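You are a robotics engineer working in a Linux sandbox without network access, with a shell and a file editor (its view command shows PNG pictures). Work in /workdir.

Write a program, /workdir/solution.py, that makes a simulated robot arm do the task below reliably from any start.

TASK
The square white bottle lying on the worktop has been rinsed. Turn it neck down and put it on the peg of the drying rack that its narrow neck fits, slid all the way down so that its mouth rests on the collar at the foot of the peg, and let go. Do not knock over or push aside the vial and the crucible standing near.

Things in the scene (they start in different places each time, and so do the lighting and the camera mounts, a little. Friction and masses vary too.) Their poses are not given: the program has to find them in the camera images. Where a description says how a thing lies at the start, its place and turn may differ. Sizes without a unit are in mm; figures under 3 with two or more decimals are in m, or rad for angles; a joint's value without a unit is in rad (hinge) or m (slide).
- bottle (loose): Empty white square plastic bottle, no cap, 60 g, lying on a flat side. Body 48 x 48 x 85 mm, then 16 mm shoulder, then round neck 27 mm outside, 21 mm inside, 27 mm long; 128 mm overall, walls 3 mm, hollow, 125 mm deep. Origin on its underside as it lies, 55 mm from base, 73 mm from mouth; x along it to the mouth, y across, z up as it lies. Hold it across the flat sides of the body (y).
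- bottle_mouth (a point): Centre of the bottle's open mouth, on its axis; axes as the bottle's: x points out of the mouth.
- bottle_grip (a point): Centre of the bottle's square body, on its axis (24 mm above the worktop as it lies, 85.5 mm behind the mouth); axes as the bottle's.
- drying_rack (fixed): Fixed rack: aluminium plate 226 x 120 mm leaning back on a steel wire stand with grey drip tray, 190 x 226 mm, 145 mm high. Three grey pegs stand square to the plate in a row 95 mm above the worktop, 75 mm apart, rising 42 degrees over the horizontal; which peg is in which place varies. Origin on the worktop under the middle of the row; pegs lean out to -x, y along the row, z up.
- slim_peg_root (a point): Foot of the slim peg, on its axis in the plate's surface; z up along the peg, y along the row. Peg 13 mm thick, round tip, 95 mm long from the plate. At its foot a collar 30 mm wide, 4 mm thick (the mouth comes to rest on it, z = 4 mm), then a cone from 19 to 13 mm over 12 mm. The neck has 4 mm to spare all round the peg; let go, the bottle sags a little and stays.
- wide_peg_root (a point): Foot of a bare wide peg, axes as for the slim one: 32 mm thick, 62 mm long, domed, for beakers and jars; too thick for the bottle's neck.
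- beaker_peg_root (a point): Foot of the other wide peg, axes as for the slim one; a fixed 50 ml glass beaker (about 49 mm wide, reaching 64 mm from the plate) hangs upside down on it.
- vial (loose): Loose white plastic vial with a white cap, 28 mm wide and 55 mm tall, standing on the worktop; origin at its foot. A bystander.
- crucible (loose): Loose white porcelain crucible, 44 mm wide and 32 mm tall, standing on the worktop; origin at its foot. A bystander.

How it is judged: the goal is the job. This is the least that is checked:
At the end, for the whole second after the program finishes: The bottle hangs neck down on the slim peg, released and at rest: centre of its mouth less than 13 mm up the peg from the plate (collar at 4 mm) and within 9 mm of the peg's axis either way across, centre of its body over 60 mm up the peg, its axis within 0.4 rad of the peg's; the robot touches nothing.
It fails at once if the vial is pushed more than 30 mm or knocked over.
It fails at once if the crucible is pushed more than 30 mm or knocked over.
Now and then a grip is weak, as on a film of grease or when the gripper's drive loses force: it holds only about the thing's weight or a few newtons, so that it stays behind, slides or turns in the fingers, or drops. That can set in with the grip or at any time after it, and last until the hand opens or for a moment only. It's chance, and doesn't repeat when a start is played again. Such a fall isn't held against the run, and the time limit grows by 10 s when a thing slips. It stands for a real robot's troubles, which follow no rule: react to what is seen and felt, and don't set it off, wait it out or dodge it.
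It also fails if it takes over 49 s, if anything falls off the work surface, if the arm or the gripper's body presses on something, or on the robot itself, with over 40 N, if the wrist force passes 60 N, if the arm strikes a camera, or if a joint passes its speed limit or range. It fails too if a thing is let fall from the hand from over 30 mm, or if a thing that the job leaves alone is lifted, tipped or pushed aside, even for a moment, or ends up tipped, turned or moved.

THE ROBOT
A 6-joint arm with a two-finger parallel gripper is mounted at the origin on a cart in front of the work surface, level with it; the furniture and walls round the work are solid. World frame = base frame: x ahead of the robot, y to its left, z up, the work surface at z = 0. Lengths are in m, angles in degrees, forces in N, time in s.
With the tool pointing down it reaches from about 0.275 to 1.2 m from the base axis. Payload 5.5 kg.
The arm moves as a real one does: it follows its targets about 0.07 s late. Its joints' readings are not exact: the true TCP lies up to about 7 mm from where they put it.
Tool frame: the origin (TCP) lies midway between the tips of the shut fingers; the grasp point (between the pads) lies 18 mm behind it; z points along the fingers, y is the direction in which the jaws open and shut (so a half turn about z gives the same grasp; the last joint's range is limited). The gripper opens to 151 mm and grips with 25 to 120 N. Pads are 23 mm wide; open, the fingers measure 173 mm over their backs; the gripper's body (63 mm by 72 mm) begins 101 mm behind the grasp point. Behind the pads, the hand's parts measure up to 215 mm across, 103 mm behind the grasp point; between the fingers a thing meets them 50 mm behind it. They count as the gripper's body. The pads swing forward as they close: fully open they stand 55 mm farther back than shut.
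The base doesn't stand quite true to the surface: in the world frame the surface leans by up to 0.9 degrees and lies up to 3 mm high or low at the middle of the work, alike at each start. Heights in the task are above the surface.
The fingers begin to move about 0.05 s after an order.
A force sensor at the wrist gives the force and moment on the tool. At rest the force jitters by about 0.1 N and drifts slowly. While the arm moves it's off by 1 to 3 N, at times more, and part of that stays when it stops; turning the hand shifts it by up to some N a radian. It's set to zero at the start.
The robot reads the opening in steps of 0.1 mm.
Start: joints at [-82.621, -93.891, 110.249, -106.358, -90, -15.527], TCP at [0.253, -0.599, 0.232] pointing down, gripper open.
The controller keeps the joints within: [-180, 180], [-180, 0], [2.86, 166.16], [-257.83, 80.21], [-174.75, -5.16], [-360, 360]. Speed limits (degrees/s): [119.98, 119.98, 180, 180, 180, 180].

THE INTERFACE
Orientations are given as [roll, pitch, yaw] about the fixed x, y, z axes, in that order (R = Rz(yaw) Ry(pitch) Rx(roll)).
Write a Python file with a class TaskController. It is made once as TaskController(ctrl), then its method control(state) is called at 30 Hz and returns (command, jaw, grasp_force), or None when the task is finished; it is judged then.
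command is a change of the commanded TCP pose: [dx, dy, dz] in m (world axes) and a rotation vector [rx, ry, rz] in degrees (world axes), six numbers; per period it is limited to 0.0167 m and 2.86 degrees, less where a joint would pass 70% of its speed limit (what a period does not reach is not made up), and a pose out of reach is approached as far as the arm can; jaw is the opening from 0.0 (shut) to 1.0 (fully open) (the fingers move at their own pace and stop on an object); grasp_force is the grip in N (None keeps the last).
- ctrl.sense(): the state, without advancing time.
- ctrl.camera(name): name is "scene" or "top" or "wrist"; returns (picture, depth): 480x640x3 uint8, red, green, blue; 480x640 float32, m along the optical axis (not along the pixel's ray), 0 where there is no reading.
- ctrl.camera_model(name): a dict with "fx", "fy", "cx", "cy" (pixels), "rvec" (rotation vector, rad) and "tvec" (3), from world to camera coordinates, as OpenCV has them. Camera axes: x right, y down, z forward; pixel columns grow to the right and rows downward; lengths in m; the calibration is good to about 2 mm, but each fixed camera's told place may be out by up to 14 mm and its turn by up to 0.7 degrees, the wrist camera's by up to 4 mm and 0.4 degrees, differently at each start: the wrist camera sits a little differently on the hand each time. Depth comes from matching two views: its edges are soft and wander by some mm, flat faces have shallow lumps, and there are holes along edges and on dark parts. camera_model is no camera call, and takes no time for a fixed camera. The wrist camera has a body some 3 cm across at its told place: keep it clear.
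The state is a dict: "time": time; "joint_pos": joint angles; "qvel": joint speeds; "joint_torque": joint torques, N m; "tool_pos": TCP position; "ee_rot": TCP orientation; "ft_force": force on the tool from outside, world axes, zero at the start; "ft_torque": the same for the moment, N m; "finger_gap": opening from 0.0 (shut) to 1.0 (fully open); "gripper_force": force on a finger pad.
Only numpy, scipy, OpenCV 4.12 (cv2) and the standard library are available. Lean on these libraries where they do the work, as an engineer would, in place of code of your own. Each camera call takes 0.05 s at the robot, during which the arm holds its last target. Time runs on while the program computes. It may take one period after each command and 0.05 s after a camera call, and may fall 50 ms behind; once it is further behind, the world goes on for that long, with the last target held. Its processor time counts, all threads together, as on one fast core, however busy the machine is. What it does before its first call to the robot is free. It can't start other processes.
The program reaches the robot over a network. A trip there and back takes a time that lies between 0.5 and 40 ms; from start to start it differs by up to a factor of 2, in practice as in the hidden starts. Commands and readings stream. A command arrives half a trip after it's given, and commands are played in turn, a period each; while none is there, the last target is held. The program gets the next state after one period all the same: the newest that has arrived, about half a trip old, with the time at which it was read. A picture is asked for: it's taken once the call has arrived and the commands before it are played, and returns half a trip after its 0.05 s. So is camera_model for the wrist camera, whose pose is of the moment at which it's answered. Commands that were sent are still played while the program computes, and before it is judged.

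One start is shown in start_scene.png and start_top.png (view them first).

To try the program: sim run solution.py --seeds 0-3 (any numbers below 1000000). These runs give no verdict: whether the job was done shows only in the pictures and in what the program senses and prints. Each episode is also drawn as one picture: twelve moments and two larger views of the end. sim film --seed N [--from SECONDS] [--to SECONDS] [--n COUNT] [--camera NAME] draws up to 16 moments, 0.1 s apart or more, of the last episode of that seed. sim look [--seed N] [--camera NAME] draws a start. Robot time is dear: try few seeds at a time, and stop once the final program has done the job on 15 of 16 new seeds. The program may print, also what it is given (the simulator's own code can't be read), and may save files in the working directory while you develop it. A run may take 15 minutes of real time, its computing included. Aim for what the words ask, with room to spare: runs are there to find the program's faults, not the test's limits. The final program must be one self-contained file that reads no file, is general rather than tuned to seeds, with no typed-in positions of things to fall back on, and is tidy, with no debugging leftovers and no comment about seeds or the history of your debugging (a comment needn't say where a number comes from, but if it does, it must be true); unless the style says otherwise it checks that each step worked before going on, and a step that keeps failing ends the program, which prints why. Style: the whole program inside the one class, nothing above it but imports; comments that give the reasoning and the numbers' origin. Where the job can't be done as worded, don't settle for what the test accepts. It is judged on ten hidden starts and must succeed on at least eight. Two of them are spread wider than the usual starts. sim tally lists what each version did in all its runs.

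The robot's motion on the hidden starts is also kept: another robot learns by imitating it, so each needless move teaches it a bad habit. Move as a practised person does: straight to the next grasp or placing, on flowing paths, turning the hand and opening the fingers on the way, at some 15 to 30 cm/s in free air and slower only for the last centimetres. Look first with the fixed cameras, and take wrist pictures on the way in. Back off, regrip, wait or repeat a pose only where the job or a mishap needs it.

View /workdir/start_scene.png

View /workdir/start_top.png

```bash
cd /workdir; ls -la; sim --help; sim run --help; sim look --help; sim film --help; nproc; python3 -c "import cv2,scipy,numpy;print(cv2.__version__,scipy.__version__,numpy.__version__)"; python3 -c "import matplotlib"
```

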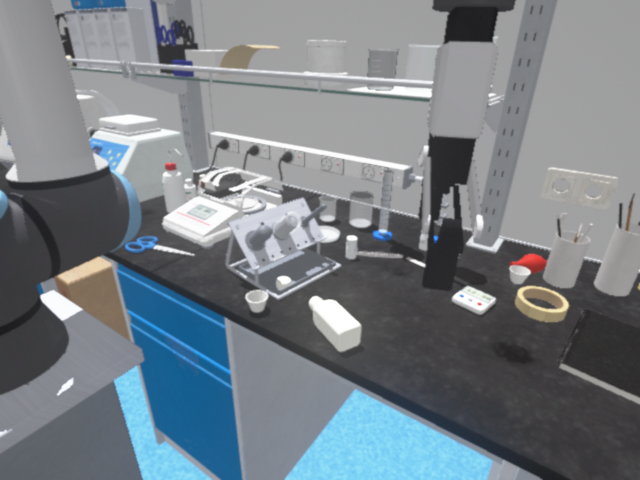

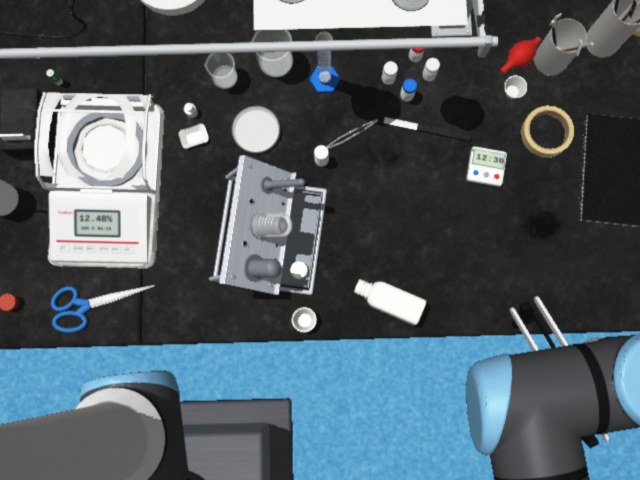

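```text
total 744
drwxr-xr-x  3 agent agent   4096 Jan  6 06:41 .
drwxr-xr-x 23 root  root    4096 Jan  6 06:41 ..
drwxr-xr-x  2 agent agent   4096 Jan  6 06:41 pics
-rw-r--r--  1 agent agent 366542 Jan  1  1970 start_scene.png
-rw-r--r--  1 agent agent 378262 Jan  1  1970 start_top.png
usage: sim [-h] {run,look,film,tally} ...

positional arguments:
  {run,look,film,tally}

options:
  -h, --help            show this help message and exit
usage: sim run [-h] [--seeds SEEDS] [--film] program

positional arguments:
  program

options:
  -h, --help     show this help message and exit
  --seeds SEEDS
  --film
usage: sim look [-h] [--seed SEED] [--camera CAMERA]

options:
  -h, --help       show this help message and exit
  --seed SEED
  --camera CAMERA
usage: sim film [-h] [--seed SEED] [--from START] [--to STOP] [--n N]
                [--camera CAMERA]

options:
  -h, --help       show this help message and exit
  --seed SEED
  --from START
  --to STOP
  --n N
  --camera CAMERA
4
4.12.0 1.16.1 2.3.5
Traceback (most recent call last):
  File "<string>", line 1, in <module>
    import matplotlib
ModuleNotFoundError: No module named 'matplotlib'
```

```bash
cd /workdir; for s in 0 1 2 3 4 5 6 7; do sim look --seed $s --camera top; done; sim look --seed 0 --camera wrist; sim look --seed 0; ls pics
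```

```text
picture: /workdir/pics/look_1.png
picture: /workdir/pics/look_2.png
picture: /workdir/pics/look_3.png
picture: /workdir/pics/look_4.png
picture: /workdir/pics/look_5.png
picture: /workdir/pics/look_6.png
picture: /workdir/pics/look_7.png
picture: /workdir/pics/look_8.png
picture: /workdir/pics/look_9.png
picture: /workdir/pics/look_10.png
look_1.png
look_10.png
look_2.png
look_3.png
look_4.png
look_5.png
look_6.png
look_7.png
look_8.png
look_9.png
```

```bash
cd /workdir; python3 -c "
import cv2,numpy as np
im=[cv2.imread(f'pics/look_{i}.png') for i in range(1,11)]
print([i.shape for i in im])
cv2.imwrite('m.png',np.vstack([np.hstack(im[0:3]),np.hstack(im[3:6]),np.hstack(im[6:9])]))"
```

View /workdir/m.png

```text
[(480, 640, 3), (480, 640, 3), (480, 640, 3), (480, 640, 3), (480, 640, 3), (480, 640, 3), (480, 640, 3), (480, 640, 3), (480, 640, 3), (480, 640, 3)]
```

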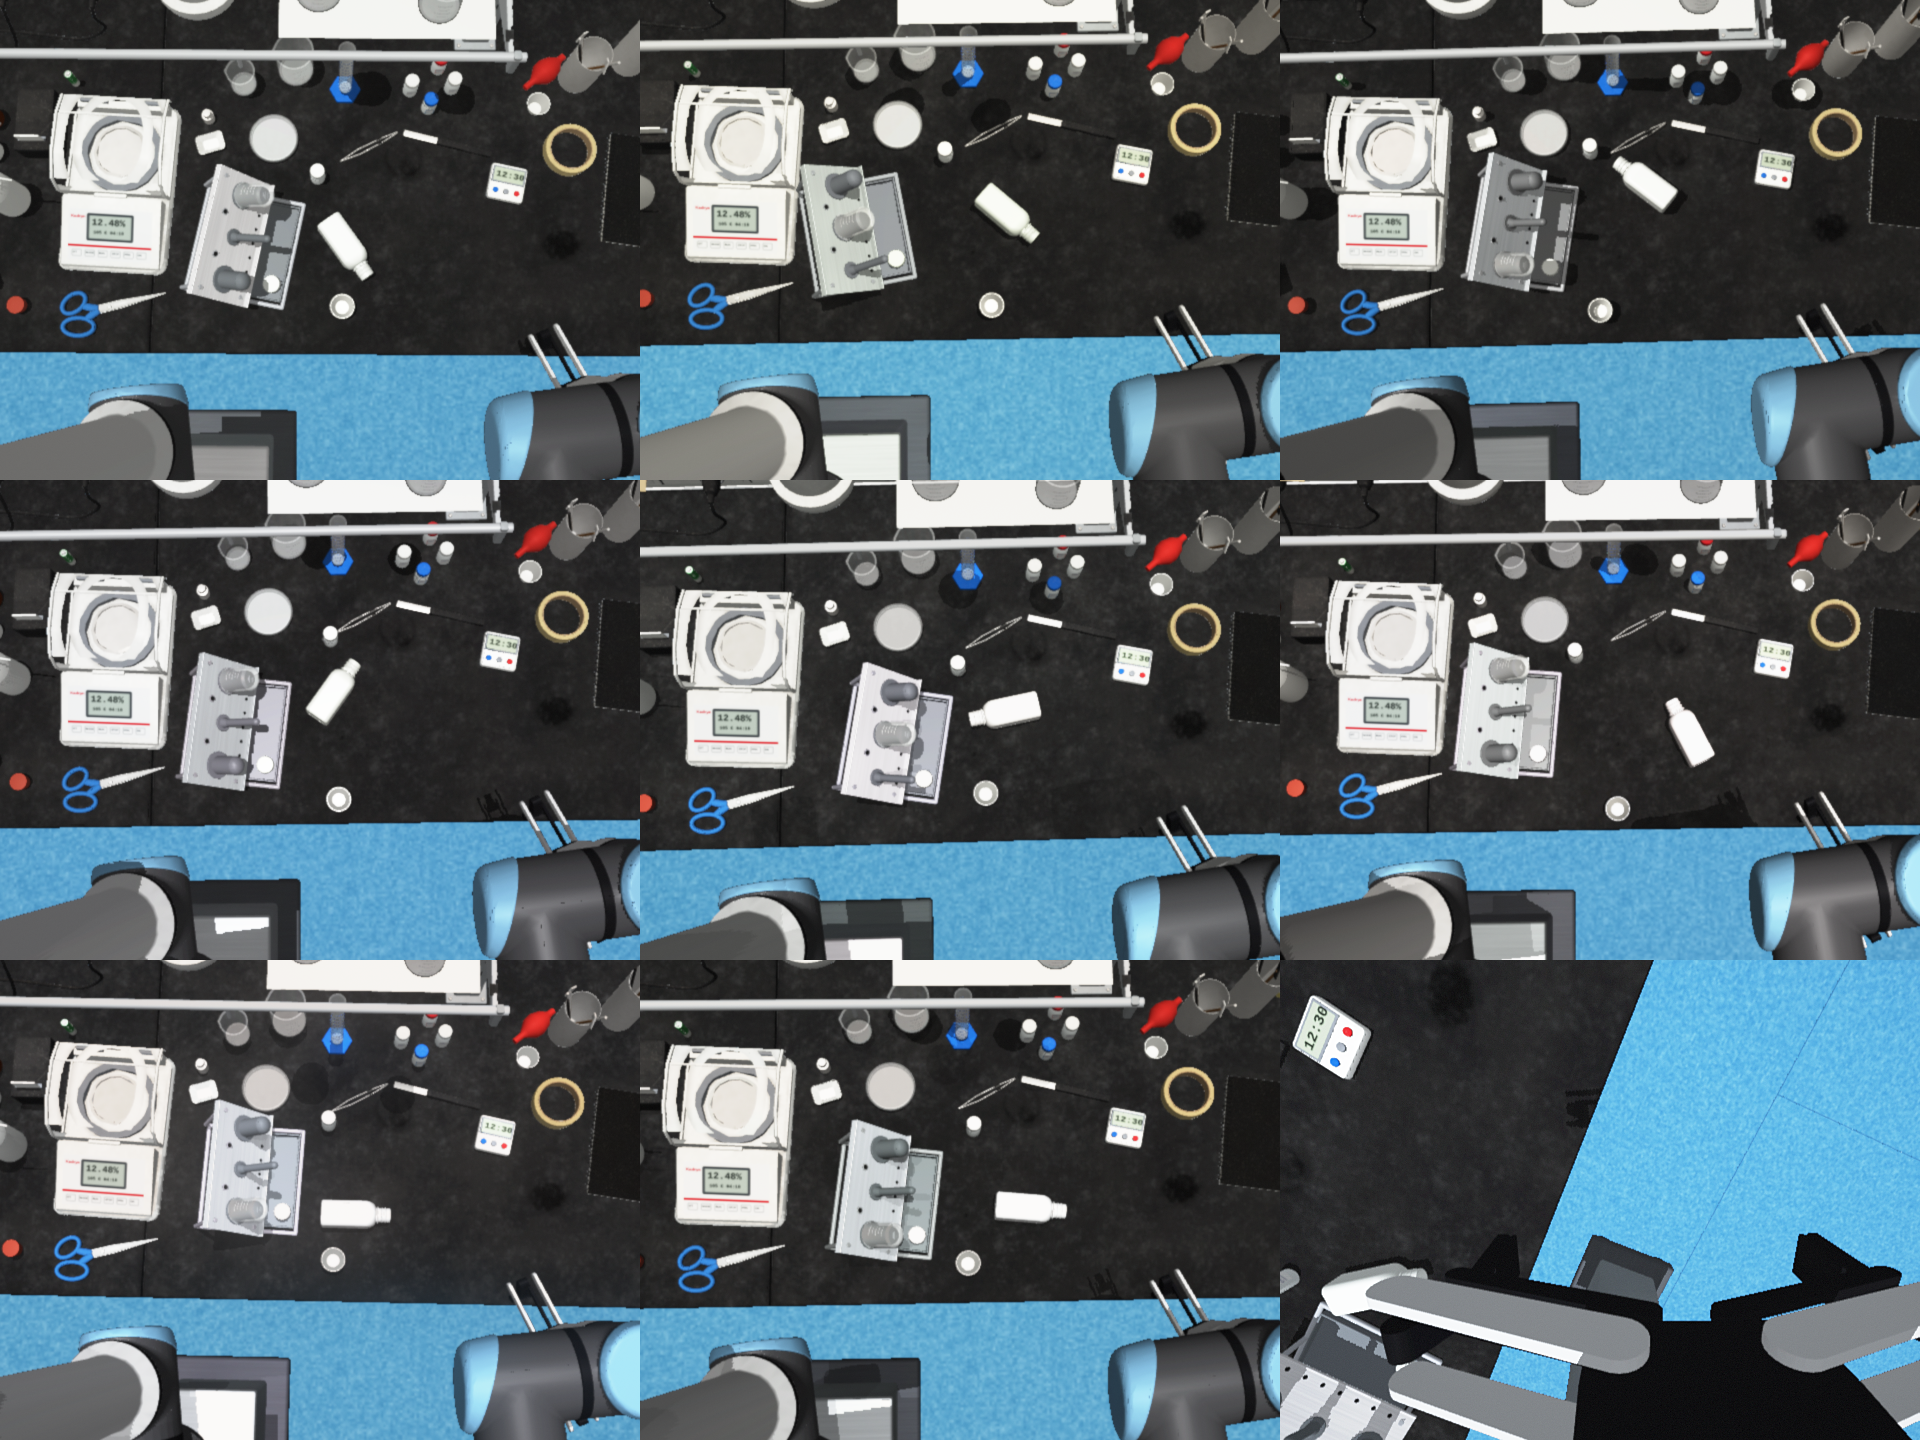

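```bash
cd /workdir; mkdir -p dev data; cat > dev/grab.py <<'E'
import numpy as np, pickle, time, os
class TaskController:
    def __init__(s, ctrl):
        s.c=ctrl
    def control(s, st):
        d={'st':st}
        for n in ('scene','top','wrist'):
            d[n]=s.c.camera(n)+(s.c.camera_model(n),)
        k=len([f for f in os.listdir('/workdir/data') if f.startswith('g')])
        pickle.dump(d,open(f'/workdir/data/g{k}.pkl','wb'))
        print(k,st,[d[n][2] for n in ('scene','top','wrist')])
        return None
E
sim run dev/grab.py --seeds 0; sim run dev/grab.py --seeds 1 | tail -3; ls data
```

```text
seed 0: ran (1.46 s)
  peaks (forces smoothed over 0.04 s; joint_speed as a share of its limit): {'wrist_N': 0.04, 'joint_speed': 0.0}
  printed:
    0 {'time': 0.0, 'joint_pos': array([ -82.62101401,  -93.89085955,  110.24949934, -106.35796895,
            -90.00027471,  -15.52847556]), 'qvel': array([ 0.00904213, -0.02701709, -0.05474764, -0.0177302 , -0.08621929,
            0.01615555]), 'joint_torque': array([ 7.00564057e-01, -4.01963579e+01, -4.72466144e+01, -4.60706318e+00,
            1.64643857e-02,  2.32617030e-02]), 'tool_pos': array([ 0.25299192, -0.59875045,  0.23200219]), 'ee_rot': array([ 1.79999915e+02,  7.19893354e-04, -6.70925384e+01]), 'ft_force': array([0., 0., 0.]), 'ft_torque': array([-5.00106040e-05, -7.03665176e-04,  4.25654383e-04]), 'gripper_force': 0.0, 'finger_gap': 1.0002254641909816} [{'fx': 389.898066675258, 'fy': 389.898066675258, 'cx': 322.6324497795261, 'cy': 244.54811470308974, 'rvec': array([ 1.85089705, -1.04972349,  0.57177893]), 'tvec': array([-0.52265625,  0.22201248,  0.65670376])}, {'fx': 747.2469125255616, 'fy': 747.2469125255616, 'cx': 331.2760781433638, 'cy': 233.9982477548238, 'rvec': array([ 2.14205852, -2.14740508,  0.1728288 ]), 'tvec': array([-0.27014529,  0.53876974,  1.3196121 ])}, {'fx': 338.6574260522532, 'fy': 338.6574260522532, 'cx': 328.4345114696835, 'cy': 240.1362670575986, 'rvec': array([-0.60317071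,  2.98486531,  0.46691142]), 'tvec': array([0.02618159, 0.5570212 , 0.65652698])}]
1 run
            0.0676196 ]), 'joint_torque': array([  0.71315207, -40.27247752, -47.21788423,  -4.59844255,
             0.08061008,   0.05409888]), 'tool_pos': array([ 0.25300119, -0.59876058,  0.23200728]), 'ee_rot': array([ 1.79999840e+02, -1.94328053e-04, -6.70935442e+01]), 'ft_force': array([0., 0., 0.]), 'ft_torque': array([0.00815588, 0.00543694, 0.00307323]), 'gripper_force': 0.0, 'finger_gap': 1.0002254641909816} [{'fx': 389.898066675258, 'fy': 389.898066675258, 'cx': 322.6324497795261, 'cy': 244.54811470308974, 'rvec': array([ 1.86448523, -1.01973715,  0.59518573]), 'tvec': array([-0.52403075,  0.21809172,  0.62742296])}, {'fx': 747.2469125255616, 'fy': 747.2469125255616, 'cx': 331.2760781433638, 'cy': 233.9982477548238, 'rvec': array([ 2.13667471, -2.17667295,  0.14616288]), 'tvec': array([-0.26902064,  0.4999945 ,  1.32295298])}, {'fx': 338.6574260522532, 'fy': 338.6574260522532, 'cx': 328.4345114696835, 'cy': 240.1362670575986, 'rvec': array([-0.60317071,  2.98486531,  0.46691142]), 'tvec': array([0.02618206, 0.55702104, 0.65652779])}]
1 run
g0.pkl
g1.pkl
```

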